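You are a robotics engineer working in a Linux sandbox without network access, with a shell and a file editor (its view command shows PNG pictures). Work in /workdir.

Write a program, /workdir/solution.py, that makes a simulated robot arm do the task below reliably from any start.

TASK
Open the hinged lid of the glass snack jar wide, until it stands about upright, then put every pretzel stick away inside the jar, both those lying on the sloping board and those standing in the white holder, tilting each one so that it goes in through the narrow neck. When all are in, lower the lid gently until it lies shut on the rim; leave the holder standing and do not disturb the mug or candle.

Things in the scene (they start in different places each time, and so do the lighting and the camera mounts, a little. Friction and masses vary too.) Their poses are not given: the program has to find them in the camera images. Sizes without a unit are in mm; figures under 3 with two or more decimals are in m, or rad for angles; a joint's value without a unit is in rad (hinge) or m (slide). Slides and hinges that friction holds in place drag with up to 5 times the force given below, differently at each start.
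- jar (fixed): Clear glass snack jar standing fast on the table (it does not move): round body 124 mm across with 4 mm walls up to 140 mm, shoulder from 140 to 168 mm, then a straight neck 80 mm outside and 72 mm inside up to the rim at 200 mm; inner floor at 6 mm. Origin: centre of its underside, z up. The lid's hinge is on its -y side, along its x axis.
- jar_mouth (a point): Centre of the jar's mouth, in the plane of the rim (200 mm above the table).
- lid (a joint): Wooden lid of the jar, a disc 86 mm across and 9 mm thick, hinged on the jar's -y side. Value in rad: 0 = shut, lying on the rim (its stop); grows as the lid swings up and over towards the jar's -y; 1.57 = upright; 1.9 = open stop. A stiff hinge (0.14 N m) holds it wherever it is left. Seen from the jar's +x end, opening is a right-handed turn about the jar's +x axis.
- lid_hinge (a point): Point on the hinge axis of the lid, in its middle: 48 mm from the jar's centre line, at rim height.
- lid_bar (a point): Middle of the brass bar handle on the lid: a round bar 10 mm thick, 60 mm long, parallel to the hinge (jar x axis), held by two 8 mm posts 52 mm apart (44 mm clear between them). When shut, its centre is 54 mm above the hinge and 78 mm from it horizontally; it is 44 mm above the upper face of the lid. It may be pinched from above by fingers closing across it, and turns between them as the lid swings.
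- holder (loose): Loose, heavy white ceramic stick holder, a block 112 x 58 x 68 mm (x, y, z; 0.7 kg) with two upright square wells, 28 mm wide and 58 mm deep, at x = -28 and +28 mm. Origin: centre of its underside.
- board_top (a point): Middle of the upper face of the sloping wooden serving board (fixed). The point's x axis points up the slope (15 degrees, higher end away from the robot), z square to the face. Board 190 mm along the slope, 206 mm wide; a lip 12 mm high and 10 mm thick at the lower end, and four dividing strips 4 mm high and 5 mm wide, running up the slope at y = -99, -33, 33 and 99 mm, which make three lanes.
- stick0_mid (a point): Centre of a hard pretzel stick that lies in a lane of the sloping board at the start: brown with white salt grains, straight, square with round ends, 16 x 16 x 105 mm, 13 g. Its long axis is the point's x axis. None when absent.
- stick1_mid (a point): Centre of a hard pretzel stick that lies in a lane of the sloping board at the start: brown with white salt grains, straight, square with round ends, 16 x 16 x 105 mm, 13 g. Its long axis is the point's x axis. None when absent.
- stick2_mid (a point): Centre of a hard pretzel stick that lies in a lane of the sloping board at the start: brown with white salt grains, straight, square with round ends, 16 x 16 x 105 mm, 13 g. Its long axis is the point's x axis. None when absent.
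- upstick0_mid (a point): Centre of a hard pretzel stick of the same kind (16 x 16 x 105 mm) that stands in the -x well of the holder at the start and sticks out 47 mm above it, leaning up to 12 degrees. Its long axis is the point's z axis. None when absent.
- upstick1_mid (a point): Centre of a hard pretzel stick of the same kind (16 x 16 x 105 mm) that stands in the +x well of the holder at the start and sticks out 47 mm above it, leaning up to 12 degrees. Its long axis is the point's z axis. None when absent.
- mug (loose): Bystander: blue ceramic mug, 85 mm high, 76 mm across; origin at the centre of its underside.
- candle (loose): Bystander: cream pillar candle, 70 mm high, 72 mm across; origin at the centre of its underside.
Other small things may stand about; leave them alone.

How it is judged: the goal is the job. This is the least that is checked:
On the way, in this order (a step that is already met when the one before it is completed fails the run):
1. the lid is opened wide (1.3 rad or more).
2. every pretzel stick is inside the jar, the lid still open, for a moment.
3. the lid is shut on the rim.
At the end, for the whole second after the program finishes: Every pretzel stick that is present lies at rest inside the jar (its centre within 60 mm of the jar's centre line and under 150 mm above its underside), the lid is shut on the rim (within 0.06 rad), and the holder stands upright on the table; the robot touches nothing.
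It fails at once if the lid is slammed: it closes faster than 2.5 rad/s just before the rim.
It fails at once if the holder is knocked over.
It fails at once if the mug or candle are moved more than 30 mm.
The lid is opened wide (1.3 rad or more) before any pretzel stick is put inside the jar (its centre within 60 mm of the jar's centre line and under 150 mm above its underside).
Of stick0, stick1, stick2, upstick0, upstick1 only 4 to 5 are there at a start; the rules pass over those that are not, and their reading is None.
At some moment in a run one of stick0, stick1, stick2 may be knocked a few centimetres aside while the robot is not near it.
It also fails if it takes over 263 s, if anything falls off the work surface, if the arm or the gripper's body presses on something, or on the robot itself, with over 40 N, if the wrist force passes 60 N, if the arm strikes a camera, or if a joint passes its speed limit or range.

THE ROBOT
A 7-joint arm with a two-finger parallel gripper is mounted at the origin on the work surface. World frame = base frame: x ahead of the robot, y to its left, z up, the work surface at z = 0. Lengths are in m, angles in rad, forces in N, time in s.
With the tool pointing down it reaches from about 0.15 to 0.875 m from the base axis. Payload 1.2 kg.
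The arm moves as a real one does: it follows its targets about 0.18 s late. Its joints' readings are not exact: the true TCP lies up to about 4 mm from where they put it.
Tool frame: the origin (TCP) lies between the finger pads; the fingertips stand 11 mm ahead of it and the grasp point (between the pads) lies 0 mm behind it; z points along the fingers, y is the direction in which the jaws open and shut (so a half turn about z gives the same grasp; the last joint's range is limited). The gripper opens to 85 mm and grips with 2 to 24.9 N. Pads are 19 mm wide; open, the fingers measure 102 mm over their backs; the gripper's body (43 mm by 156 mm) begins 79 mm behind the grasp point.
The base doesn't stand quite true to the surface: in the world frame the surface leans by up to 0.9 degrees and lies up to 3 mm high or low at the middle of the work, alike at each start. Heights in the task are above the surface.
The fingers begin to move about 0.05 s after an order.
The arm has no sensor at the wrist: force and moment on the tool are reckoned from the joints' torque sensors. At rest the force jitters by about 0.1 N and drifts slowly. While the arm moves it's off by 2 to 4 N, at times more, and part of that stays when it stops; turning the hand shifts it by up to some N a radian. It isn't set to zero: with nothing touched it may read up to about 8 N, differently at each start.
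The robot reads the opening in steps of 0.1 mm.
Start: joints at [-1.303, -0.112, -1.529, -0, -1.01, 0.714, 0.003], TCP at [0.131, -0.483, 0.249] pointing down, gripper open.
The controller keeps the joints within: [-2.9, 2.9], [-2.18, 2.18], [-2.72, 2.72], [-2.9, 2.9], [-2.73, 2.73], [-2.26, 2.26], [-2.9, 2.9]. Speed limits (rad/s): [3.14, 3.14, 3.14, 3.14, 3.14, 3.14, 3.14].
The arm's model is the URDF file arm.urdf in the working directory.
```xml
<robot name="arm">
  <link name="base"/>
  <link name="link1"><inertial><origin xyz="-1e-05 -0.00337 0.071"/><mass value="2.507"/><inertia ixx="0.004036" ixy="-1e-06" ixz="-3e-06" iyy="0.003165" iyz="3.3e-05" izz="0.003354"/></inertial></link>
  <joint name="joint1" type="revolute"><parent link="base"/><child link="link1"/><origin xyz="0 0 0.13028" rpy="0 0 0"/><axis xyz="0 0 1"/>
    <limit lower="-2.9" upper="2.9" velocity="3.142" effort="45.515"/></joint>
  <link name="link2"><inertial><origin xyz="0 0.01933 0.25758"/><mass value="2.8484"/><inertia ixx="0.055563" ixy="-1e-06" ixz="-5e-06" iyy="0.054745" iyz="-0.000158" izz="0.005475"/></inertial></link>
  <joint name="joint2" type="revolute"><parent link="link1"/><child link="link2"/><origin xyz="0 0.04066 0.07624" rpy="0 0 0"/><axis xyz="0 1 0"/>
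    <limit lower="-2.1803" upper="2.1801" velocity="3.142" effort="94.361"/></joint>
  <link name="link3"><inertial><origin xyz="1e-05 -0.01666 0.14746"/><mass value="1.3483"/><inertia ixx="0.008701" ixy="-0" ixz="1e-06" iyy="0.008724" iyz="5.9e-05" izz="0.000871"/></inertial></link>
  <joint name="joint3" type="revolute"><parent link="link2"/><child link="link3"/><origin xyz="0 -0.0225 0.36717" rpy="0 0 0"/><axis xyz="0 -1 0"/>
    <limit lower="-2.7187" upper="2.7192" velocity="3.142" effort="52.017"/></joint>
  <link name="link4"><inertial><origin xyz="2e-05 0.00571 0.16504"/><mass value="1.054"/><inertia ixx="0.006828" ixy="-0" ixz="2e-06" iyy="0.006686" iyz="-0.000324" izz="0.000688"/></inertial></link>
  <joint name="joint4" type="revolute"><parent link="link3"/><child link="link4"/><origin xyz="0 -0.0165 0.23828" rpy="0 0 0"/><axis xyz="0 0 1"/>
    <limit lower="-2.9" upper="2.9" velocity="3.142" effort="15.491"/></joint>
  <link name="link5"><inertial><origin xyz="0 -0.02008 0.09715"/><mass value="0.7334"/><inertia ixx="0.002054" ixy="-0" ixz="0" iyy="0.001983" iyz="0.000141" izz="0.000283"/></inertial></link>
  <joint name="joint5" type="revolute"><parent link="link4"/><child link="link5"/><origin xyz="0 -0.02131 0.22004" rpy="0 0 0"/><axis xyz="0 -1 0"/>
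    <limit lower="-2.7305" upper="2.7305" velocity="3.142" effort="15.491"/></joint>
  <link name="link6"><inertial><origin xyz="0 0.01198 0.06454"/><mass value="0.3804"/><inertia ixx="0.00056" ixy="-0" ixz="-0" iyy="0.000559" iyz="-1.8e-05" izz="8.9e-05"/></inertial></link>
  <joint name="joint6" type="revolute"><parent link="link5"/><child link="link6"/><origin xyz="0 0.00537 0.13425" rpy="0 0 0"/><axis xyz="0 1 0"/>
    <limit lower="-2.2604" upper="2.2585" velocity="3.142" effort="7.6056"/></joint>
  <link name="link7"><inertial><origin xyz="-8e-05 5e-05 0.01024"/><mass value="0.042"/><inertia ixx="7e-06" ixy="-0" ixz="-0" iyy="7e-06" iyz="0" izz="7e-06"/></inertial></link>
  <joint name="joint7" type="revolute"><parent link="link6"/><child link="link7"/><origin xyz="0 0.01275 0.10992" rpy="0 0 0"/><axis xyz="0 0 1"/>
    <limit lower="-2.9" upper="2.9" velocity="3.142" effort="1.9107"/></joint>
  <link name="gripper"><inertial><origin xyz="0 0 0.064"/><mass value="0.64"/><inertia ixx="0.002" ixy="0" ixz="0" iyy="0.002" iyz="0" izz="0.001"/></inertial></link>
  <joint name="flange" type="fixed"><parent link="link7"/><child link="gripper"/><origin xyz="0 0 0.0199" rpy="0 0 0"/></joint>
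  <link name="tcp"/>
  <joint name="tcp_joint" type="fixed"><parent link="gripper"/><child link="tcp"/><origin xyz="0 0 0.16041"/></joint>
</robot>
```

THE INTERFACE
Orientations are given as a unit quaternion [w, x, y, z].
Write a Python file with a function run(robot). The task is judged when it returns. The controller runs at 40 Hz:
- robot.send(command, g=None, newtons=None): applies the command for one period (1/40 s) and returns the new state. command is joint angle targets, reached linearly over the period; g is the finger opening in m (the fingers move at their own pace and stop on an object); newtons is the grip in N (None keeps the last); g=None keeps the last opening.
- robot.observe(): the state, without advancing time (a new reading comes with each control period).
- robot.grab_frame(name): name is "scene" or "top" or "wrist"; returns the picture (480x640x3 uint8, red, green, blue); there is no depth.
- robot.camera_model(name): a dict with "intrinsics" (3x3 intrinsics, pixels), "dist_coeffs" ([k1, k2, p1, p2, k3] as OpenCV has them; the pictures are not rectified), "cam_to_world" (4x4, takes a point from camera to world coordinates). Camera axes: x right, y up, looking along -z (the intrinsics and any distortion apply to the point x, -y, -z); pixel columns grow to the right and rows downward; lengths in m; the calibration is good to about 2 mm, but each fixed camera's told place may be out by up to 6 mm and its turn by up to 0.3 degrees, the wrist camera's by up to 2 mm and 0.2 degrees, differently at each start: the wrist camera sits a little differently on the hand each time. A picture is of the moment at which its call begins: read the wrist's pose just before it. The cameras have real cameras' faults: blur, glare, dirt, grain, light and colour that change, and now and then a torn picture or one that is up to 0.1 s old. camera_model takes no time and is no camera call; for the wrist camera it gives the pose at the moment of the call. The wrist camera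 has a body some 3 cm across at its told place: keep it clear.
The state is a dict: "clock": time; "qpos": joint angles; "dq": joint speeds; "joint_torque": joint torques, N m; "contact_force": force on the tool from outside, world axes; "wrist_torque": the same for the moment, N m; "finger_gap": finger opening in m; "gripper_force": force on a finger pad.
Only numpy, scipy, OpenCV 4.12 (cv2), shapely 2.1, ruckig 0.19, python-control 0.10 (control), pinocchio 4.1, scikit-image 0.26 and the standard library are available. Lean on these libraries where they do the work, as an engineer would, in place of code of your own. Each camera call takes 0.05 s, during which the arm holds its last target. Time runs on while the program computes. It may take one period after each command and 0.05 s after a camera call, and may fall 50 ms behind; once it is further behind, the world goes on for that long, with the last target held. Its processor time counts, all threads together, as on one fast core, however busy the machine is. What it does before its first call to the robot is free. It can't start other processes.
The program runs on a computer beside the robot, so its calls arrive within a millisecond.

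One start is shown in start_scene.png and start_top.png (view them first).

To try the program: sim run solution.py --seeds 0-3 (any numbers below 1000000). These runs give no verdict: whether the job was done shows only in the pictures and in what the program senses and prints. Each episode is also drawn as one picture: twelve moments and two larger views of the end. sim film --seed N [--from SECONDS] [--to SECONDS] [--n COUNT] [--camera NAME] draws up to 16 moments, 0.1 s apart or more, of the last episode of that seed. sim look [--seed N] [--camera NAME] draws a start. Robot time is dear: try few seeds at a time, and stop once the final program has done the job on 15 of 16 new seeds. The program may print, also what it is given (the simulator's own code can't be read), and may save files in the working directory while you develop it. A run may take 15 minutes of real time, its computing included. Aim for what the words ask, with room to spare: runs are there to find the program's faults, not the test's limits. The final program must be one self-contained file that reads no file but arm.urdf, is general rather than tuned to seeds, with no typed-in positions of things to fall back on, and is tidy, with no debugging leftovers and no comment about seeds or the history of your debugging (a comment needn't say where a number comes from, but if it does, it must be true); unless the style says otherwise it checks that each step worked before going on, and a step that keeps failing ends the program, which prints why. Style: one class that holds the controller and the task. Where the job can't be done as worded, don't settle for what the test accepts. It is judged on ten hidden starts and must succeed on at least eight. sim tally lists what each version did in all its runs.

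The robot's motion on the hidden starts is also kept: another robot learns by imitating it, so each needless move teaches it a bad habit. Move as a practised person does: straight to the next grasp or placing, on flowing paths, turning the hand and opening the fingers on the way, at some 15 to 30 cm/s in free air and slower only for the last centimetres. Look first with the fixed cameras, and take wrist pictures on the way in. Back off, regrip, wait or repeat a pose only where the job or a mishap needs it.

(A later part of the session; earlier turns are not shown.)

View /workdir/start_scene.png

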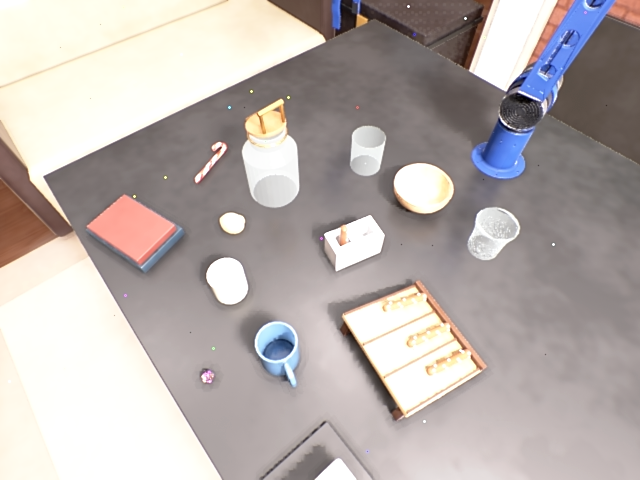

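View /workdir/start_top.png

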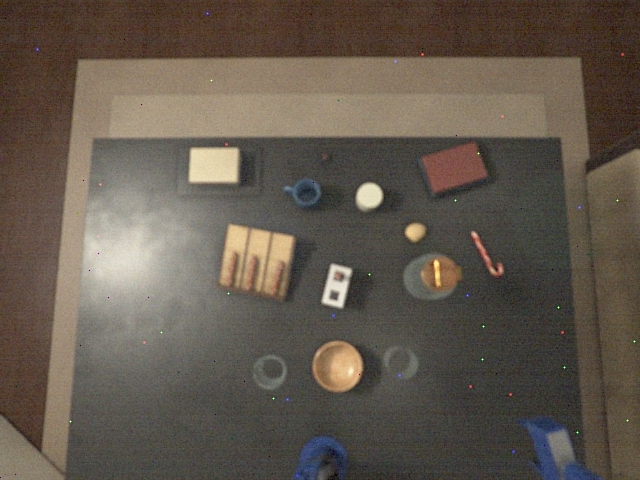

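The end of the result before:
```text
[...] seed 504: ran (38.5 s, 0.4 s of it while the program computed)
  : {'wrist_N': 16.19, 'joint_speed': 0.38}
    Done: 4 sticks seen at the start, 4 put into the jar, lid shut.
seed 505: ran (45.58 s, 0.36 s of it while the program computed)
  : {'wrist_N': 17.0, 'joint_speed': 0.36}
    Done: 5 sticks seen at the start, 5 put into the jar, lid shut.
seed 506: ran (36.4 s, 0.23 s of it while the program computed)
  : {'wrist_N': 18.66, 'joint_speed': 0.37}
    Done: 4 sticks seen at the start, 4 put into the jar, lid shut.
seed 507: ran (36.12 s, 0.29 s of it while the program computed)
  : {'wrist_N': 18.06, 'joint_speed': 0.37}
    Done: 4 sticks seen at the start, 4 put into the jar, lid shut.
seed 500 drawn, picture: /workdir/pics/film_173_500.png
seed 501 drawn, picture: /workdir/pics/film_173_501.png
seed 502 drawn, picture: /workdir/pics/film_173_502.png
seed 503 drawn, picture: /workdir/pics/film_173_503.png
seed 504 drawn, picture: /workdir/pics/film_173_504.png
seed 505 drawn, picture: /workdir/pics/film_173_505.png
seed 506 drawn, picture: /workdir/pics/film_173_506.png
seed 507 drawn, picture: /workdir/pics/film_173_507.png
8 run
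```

```bash
cd /workdir && sim run solution.py --seeds 508-515 2>&1 | grep -v printed: | sed 's/peaks (.*limit)//'; python - <<'E'
import cv2,glob,numpy as np
for name,seeds in (('a',range(500,508)),('b',range(508,516)),('c',[200,201,202,204,205,206,207,420]),('d',[300,301,302,303,304,305,306,307])):
    T=[]
    for s in seeds:
        f=max(glob.glob(f'pics/film_*_{s}.png'),key=lambda p:int(p.split('_')[1]));im=cv2.imread(f)
        P=[im[15:205,70:250],im[465:655,970:1150],im[700:1030,150:500],im[800:1040,760:1100]]
        P=[cv2.resize(p,(w,260)) for p,w in zip(P,(230,230,250,290))]
        t=np.hstack(P);cv2.putText(t,str(s),(5,20),0,.7,(0,255,0),2);T.append(t)
    cv2.imwrite(f'pics/{name}.png',np.vstack([np.hstack(T[i:i+2]) for i in range(0,8,2)]))
E
sim tally solution.py | tail -30
```

View /workdir/pics/a.png

View /workdir/pics/b.png

```text
seed 508: ran (37.78 s, 0.38 s of it while the program computed)
  : {'wrist_N': 16.83, 'joint_speed': 0.41}
    Done: 4 sticks seen at the start, 4 put into the jar, lid shut.
seed 509: ran (39.07 s, 0.32 s of it while the program computed)
  : {'wrist_N': 12.51, 'joint_speed': 0.4}
    Done: 4 sticks seen at the start, 4 put into the jar, lid shut.
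seed 510: ran (45.58 s, 0.4 s of it while the program computed)
  : {'wrist_N': 19.71, 'joint_speed': 0.37}
    Done: 5 sticks seen at the start, 5 put into the jar, lid shut.
seed 511: ran (42.94 s, 0.37 s of it while the program computed)
  : {'wrist_N': 16.34, 'joint_speed': 0.39}
    Done: 5 sticks seen at the start, 5 put into the jar, lid shut.
seed 512: ran (37.53 s, 0.23 s of it while the program computed)
  : {'wrist_N': 21.02, 'joint_speed': 0.4}
    Done: 4 sticks seen at the start, 4 put into the jar, lid shut.
seed 513: ran (44.59 s, 0.39 s of it while the program computed)
  : {'wrist_N': 14.3, 'joint_speed': 0.39}
    Done: 5 sticks seen at the start, 5 put into the jar, lid shut.
seed 514: ran (36.32 s, 0.32 s of it while the program computed)
  : {'wrist_N': 18.73, 'joint_speed': 0.37}
    Done: 4 sticks seen at the start, 4 put into the jar, lid shut.
seed 515: ran (44.78 s, 0.28 s of it while the program computed)
  : {'wrist_N': 14.66, 'joint_speed': 0.38}
    Done: 5 sticks seen at the start, 5 put into the jar, lid shut.
seed 508 drawn, picture: /workdir/pics/film_181_508.png
seed 509 drawn, picture: /workdir/pics/film_181_509.png
seed 510 drawn, picture: /workdir/pics/film_181_510.png
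seed 511 drawn, picture: /workdir/pics/film_181_511.png
seed 512 drawn, picture: /workdir/pics/film_181_512.png
seed 513 drawn, picture: /workdir/pics/film_181_513.png
seed 514 drawn, picture: /workdir/pics/film_181_514.png
seed 515 drawn, picture: /workdir/pics/film_181_515.png
8 run
versions 1-2: 16 runs
version 3, dev/dbg.py: 2 runs, on seeds 1-2; peak wrist force 16 N, highest fall 115 mm
version 4, dev/dbg.py: 6 runs, on seeds 2-7; peak wrist force 22 N, highest fall 112 mm
version 5, dev/probe2.py: 4 runs, on seeds 3-6; peak wrist force 17 N, highest fall 0 mm
version 6, dev/probe0.py: 85 runs, on seeds 12-47,203,400-447; peak wrist force 0 N, highest fall 0 mm
version 7, dev/dbg.py: 8 runs, on seeds 0,8,17,21,27,29,31,44; peak wrist force 19 N, highest fall 119 mm
version 8, solution.py: 16 runs, on seeds 100-115; peak wrist force 22 N, highest fall 118 mm
version 9, dev/dbg.py: 1 runs, on seeds 109; peak wrist force 12 N, highest fall 96 mm
version 10, dev/dbg.py: 6 runs, on seeds 5,21,29,102,109,112; peak wrist force 23 N, highest fall 0 mm
version 11, solution.py: 8 runs, on seeds 200-207; peak wrist force 22 N, highest fall 129 mm
version 12, dev/dbg.py: 2 runs, on seeds 203,306; peak wrist force 21 N, highest fall 106 mm
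version 13, solution.py: 8 runs, on seeds 300-307; peak wrist force 20 N, highest fall 119 mm
version 14, solution.py as it stands: 19 runs, on seeds 306,420,436,500-515; peak wrist force 21 N, highest fall 118 mm
```

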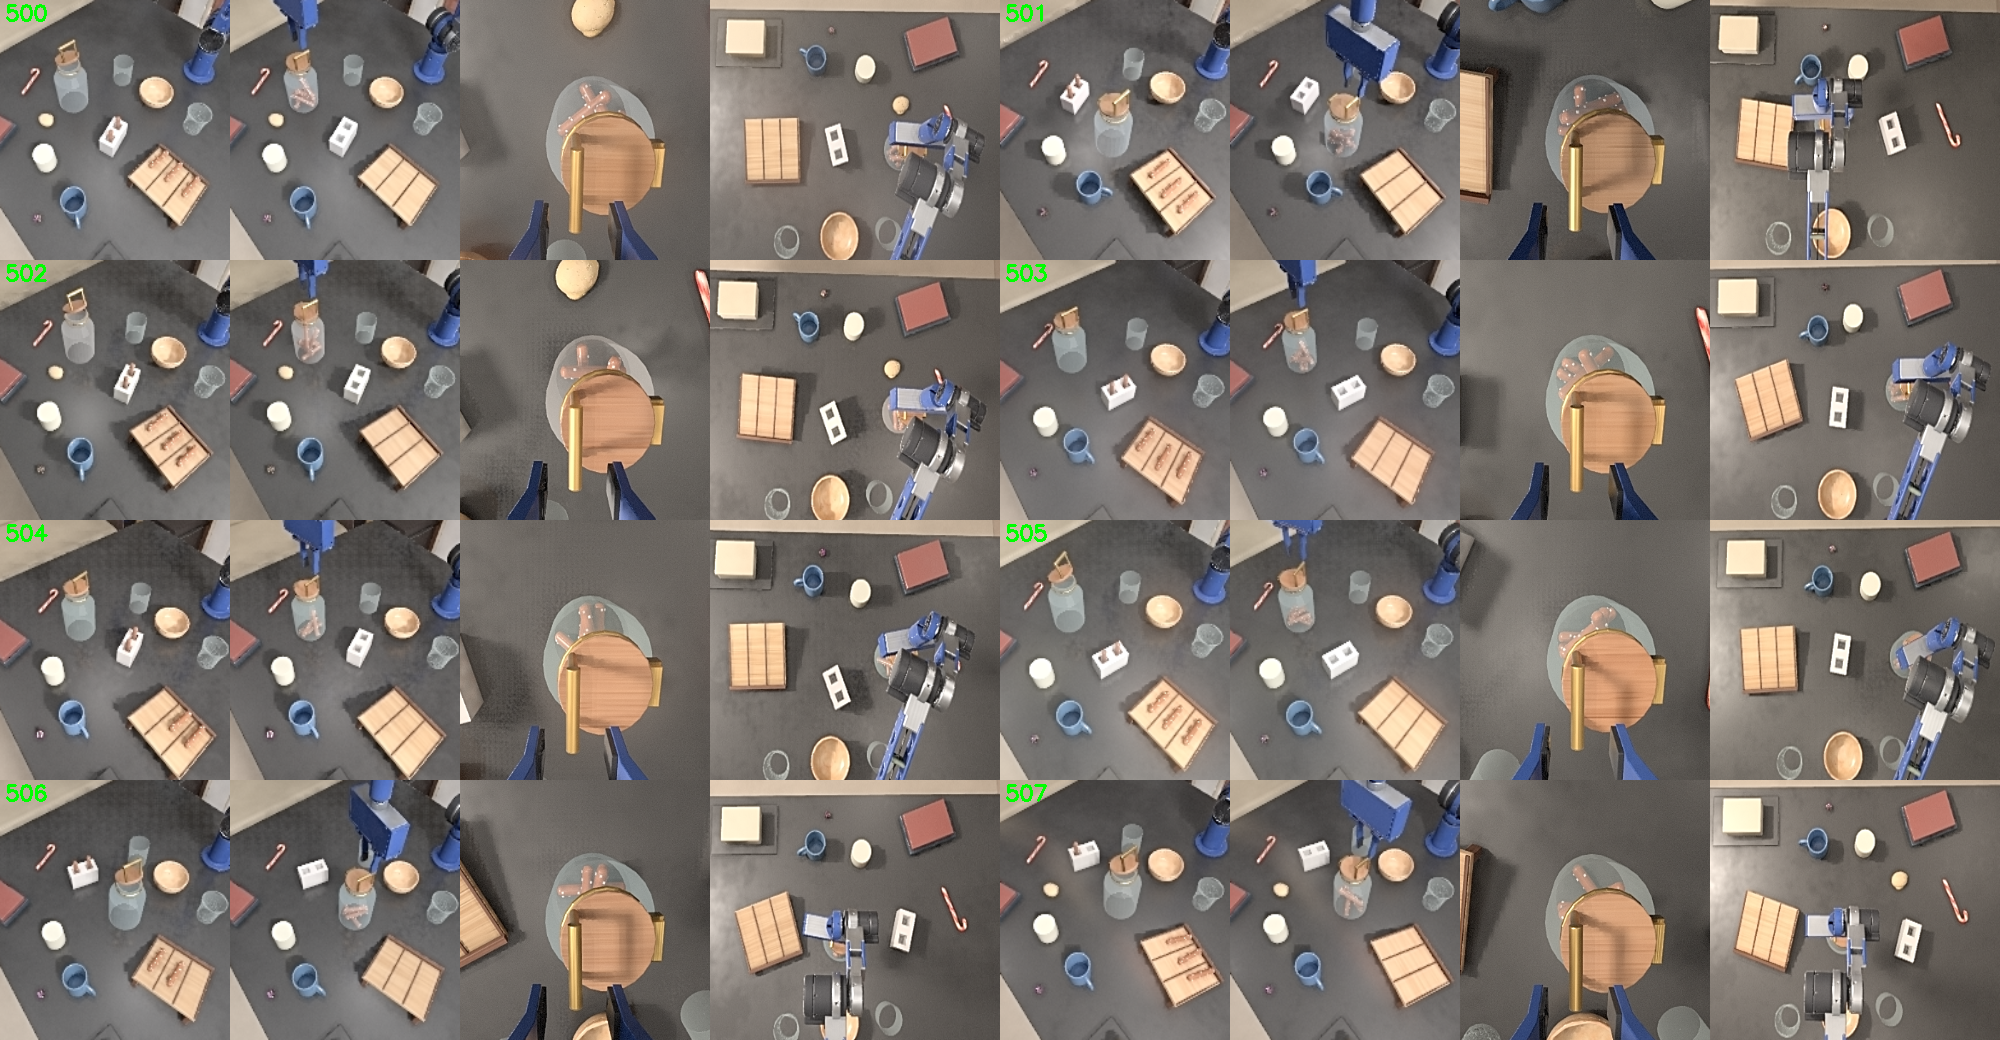

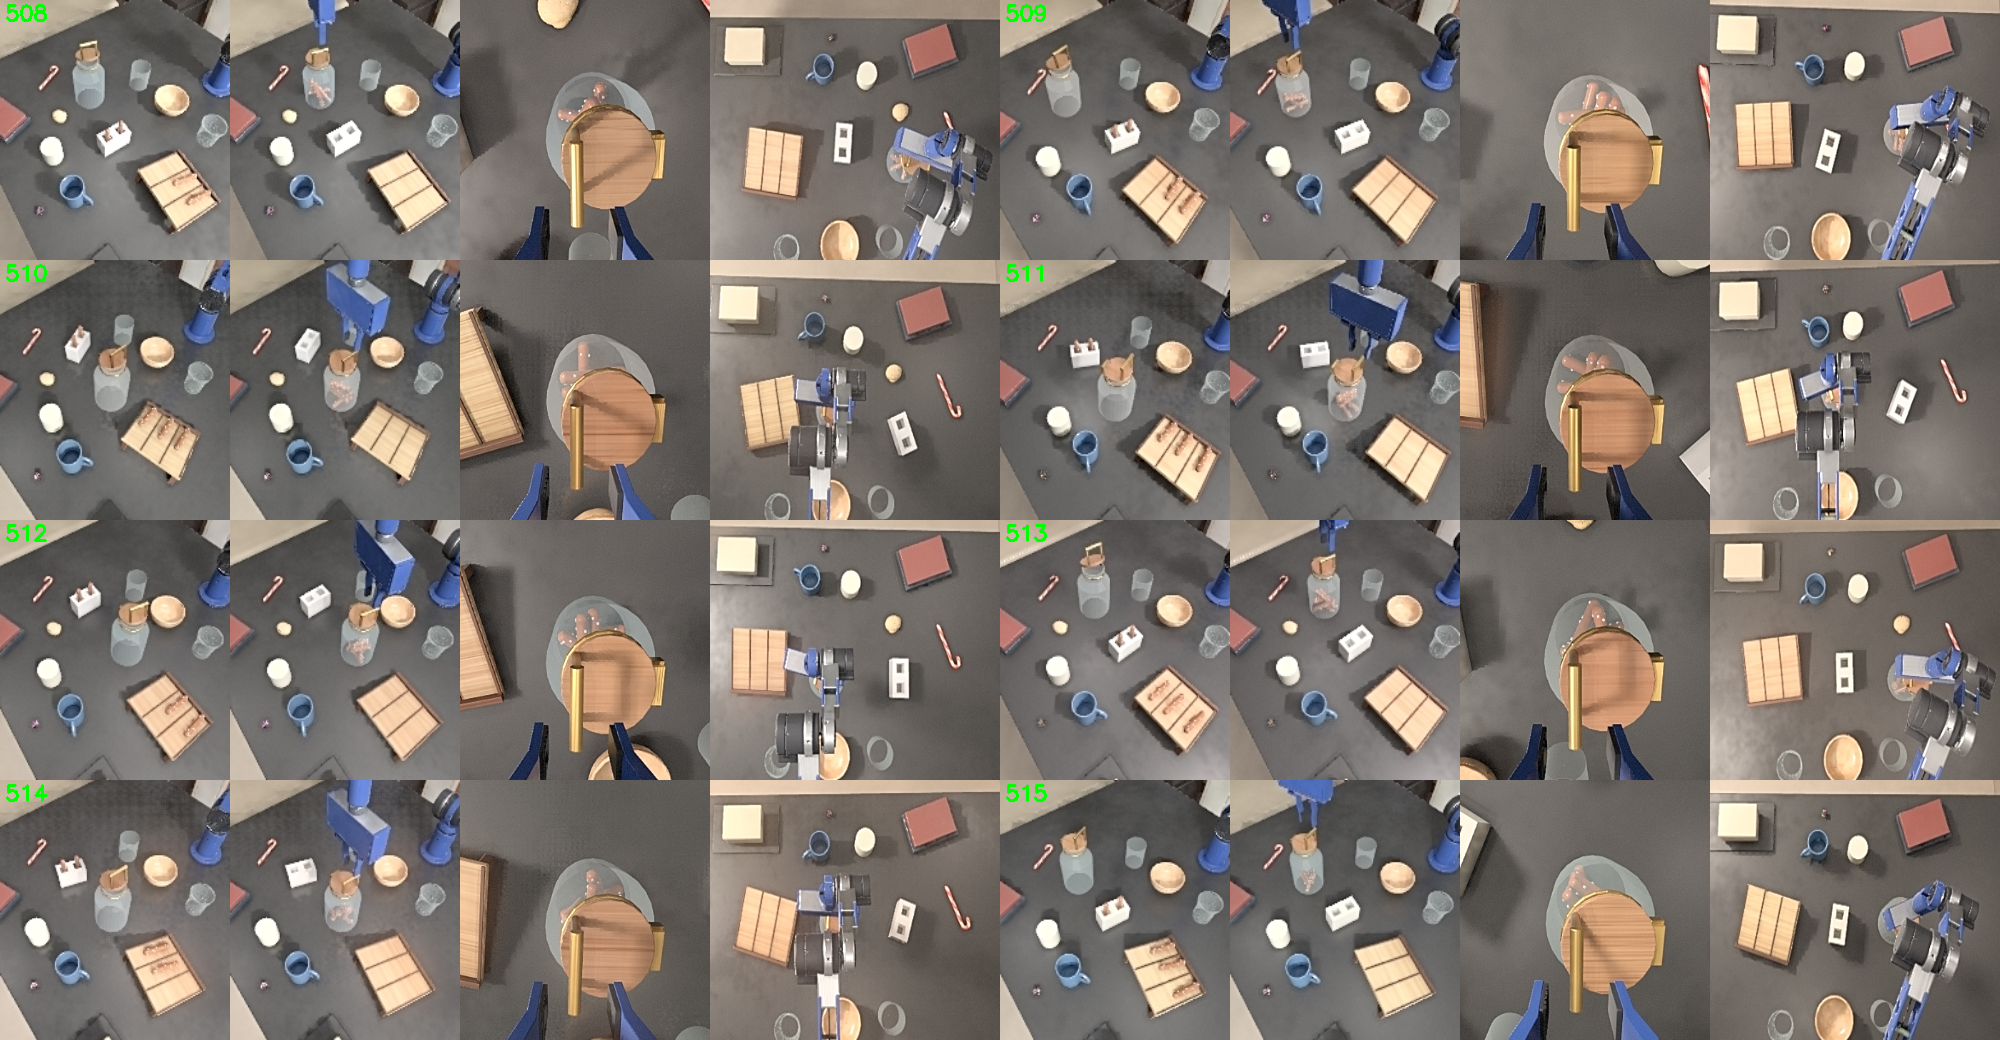

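```bash
cd /workdir && sim film --seed 502 --from 45 --n 1 --camera scene; python - <<'E'
import cv2,numpy as np
cv2.imwrite('pics/c.png',np.vstack([cv2.imread('pics/c.png'),cv2.imread('pics/d.png')]))
E
awk 'length>125' solution.py; md5sum solution.py; grep -n -i "seed\|debug\|pickle" solution.py
```

View /workdir/pics/c.png

```text
picture: /workdir/pics/part_3_502.png
449d984b5d23e3541eb454c370f3f5a1  solution.py
```

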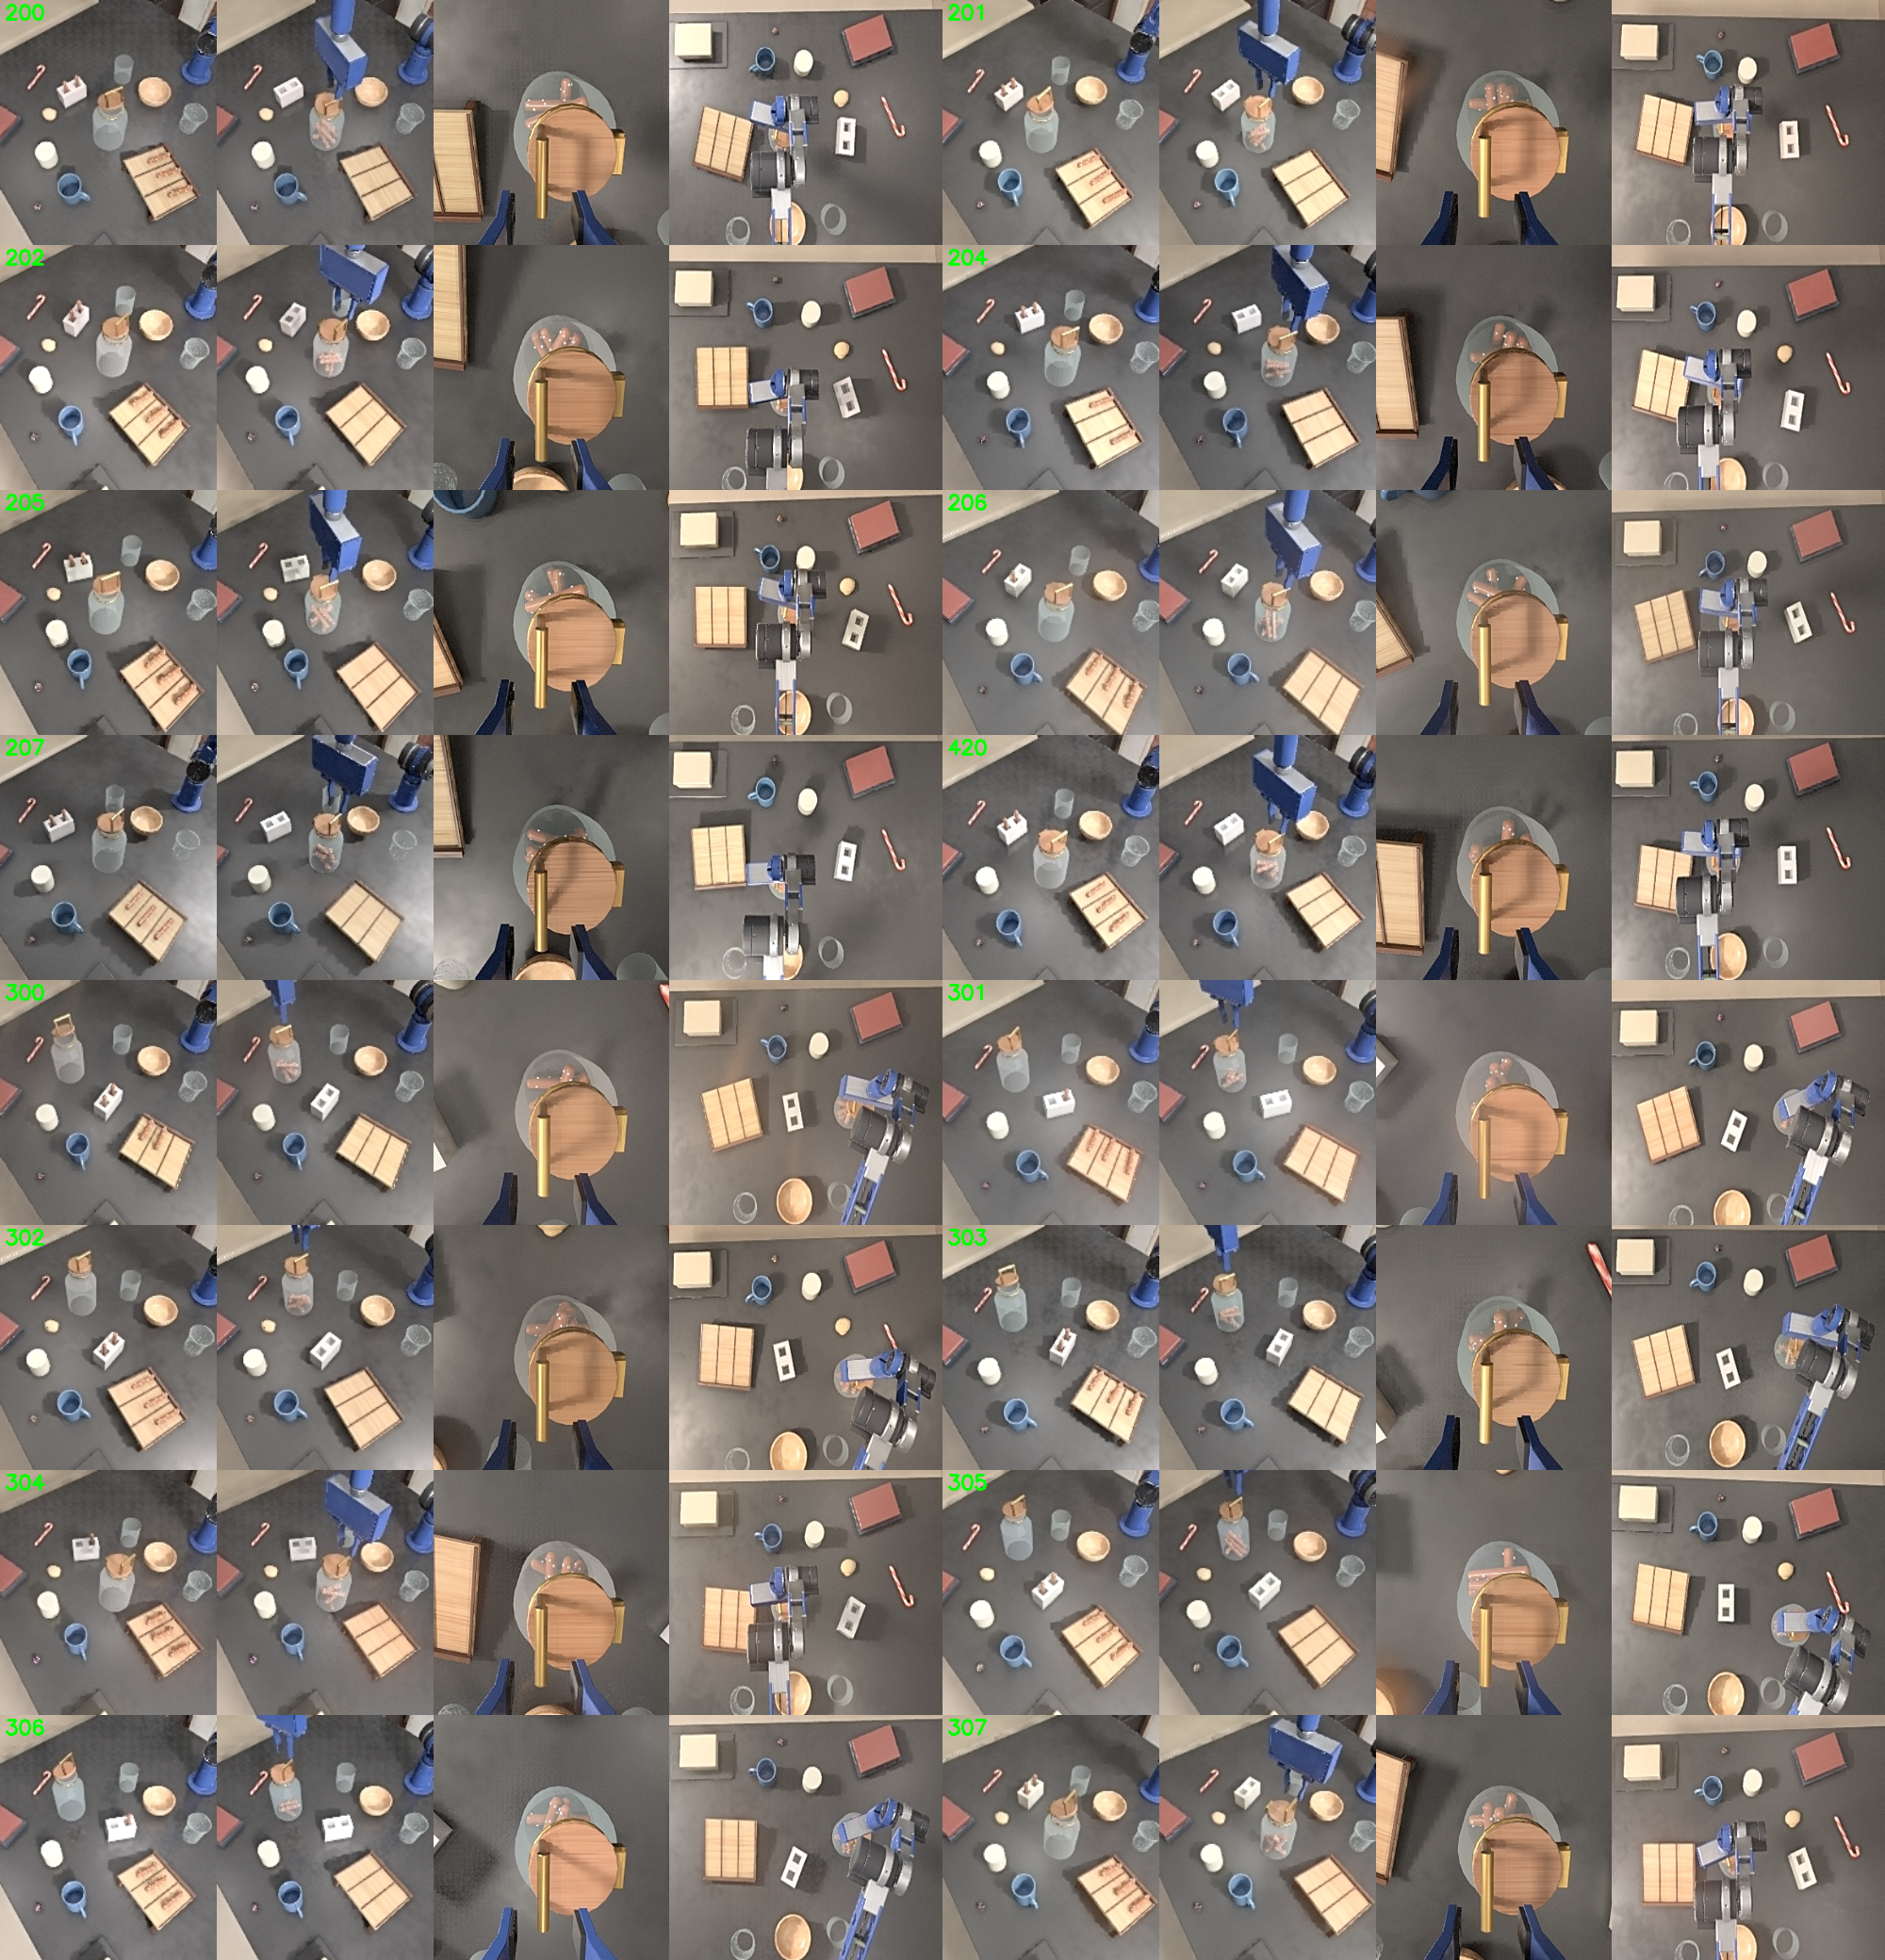

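```bash
cd /workdir && python -c "
import cv2
im=cv2.imread('pics/part_3_502.png');h,w=im.shape[:2];print(h,w)
cv2.imwrite('pics/a.png',cv2.resize(im[int(.1*h):int(.48*h),int(.3*w):int(.56*w)],(750,820),interpolation=cv2.INTER_CUBIC))"
```

View /workdir/pics/a.png

```text
450 1200
```

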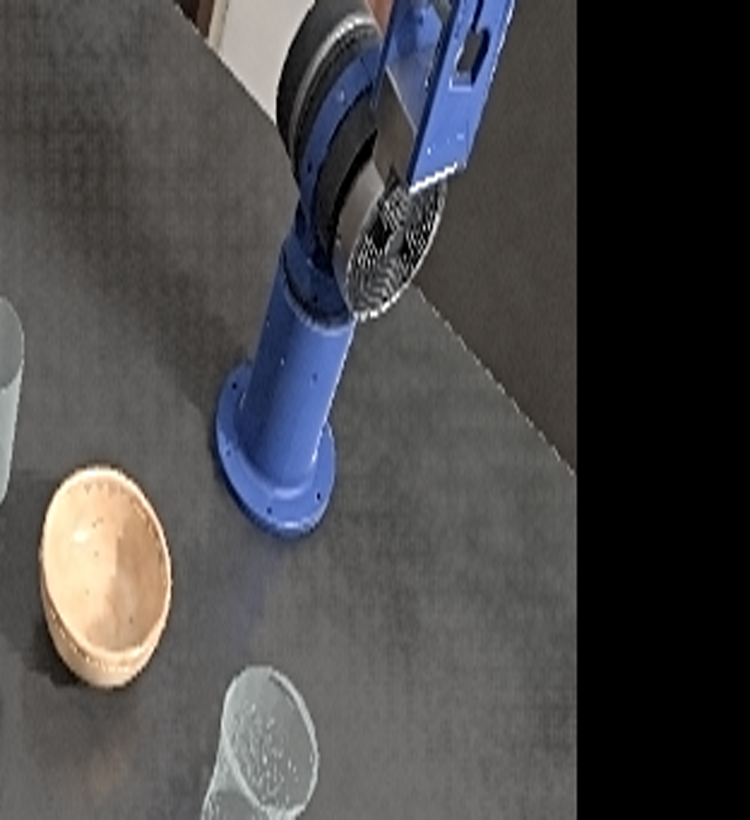

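```bash
cd /workdir && python -c "
import cv2
im=cv2.imread('pics/part_3_502.png')
cv2.imwrite('pics/a.png',cv2.resize(im[70:220,205:325],None,fx=6,fy=6,interpolation=cv2.INTER_CUBIC))"
```

View /workdir/pics/a.png

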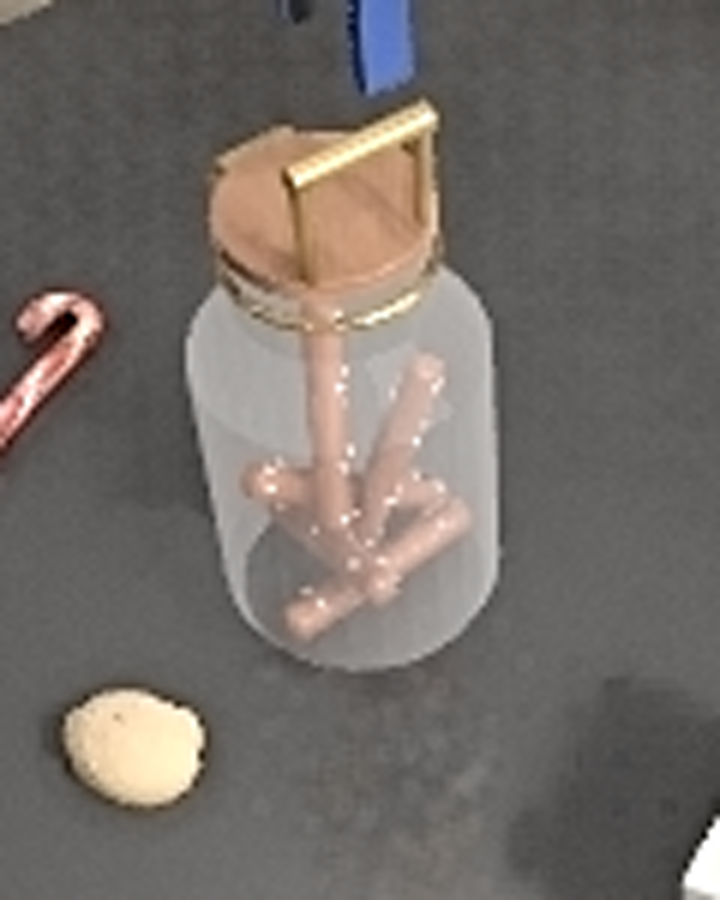

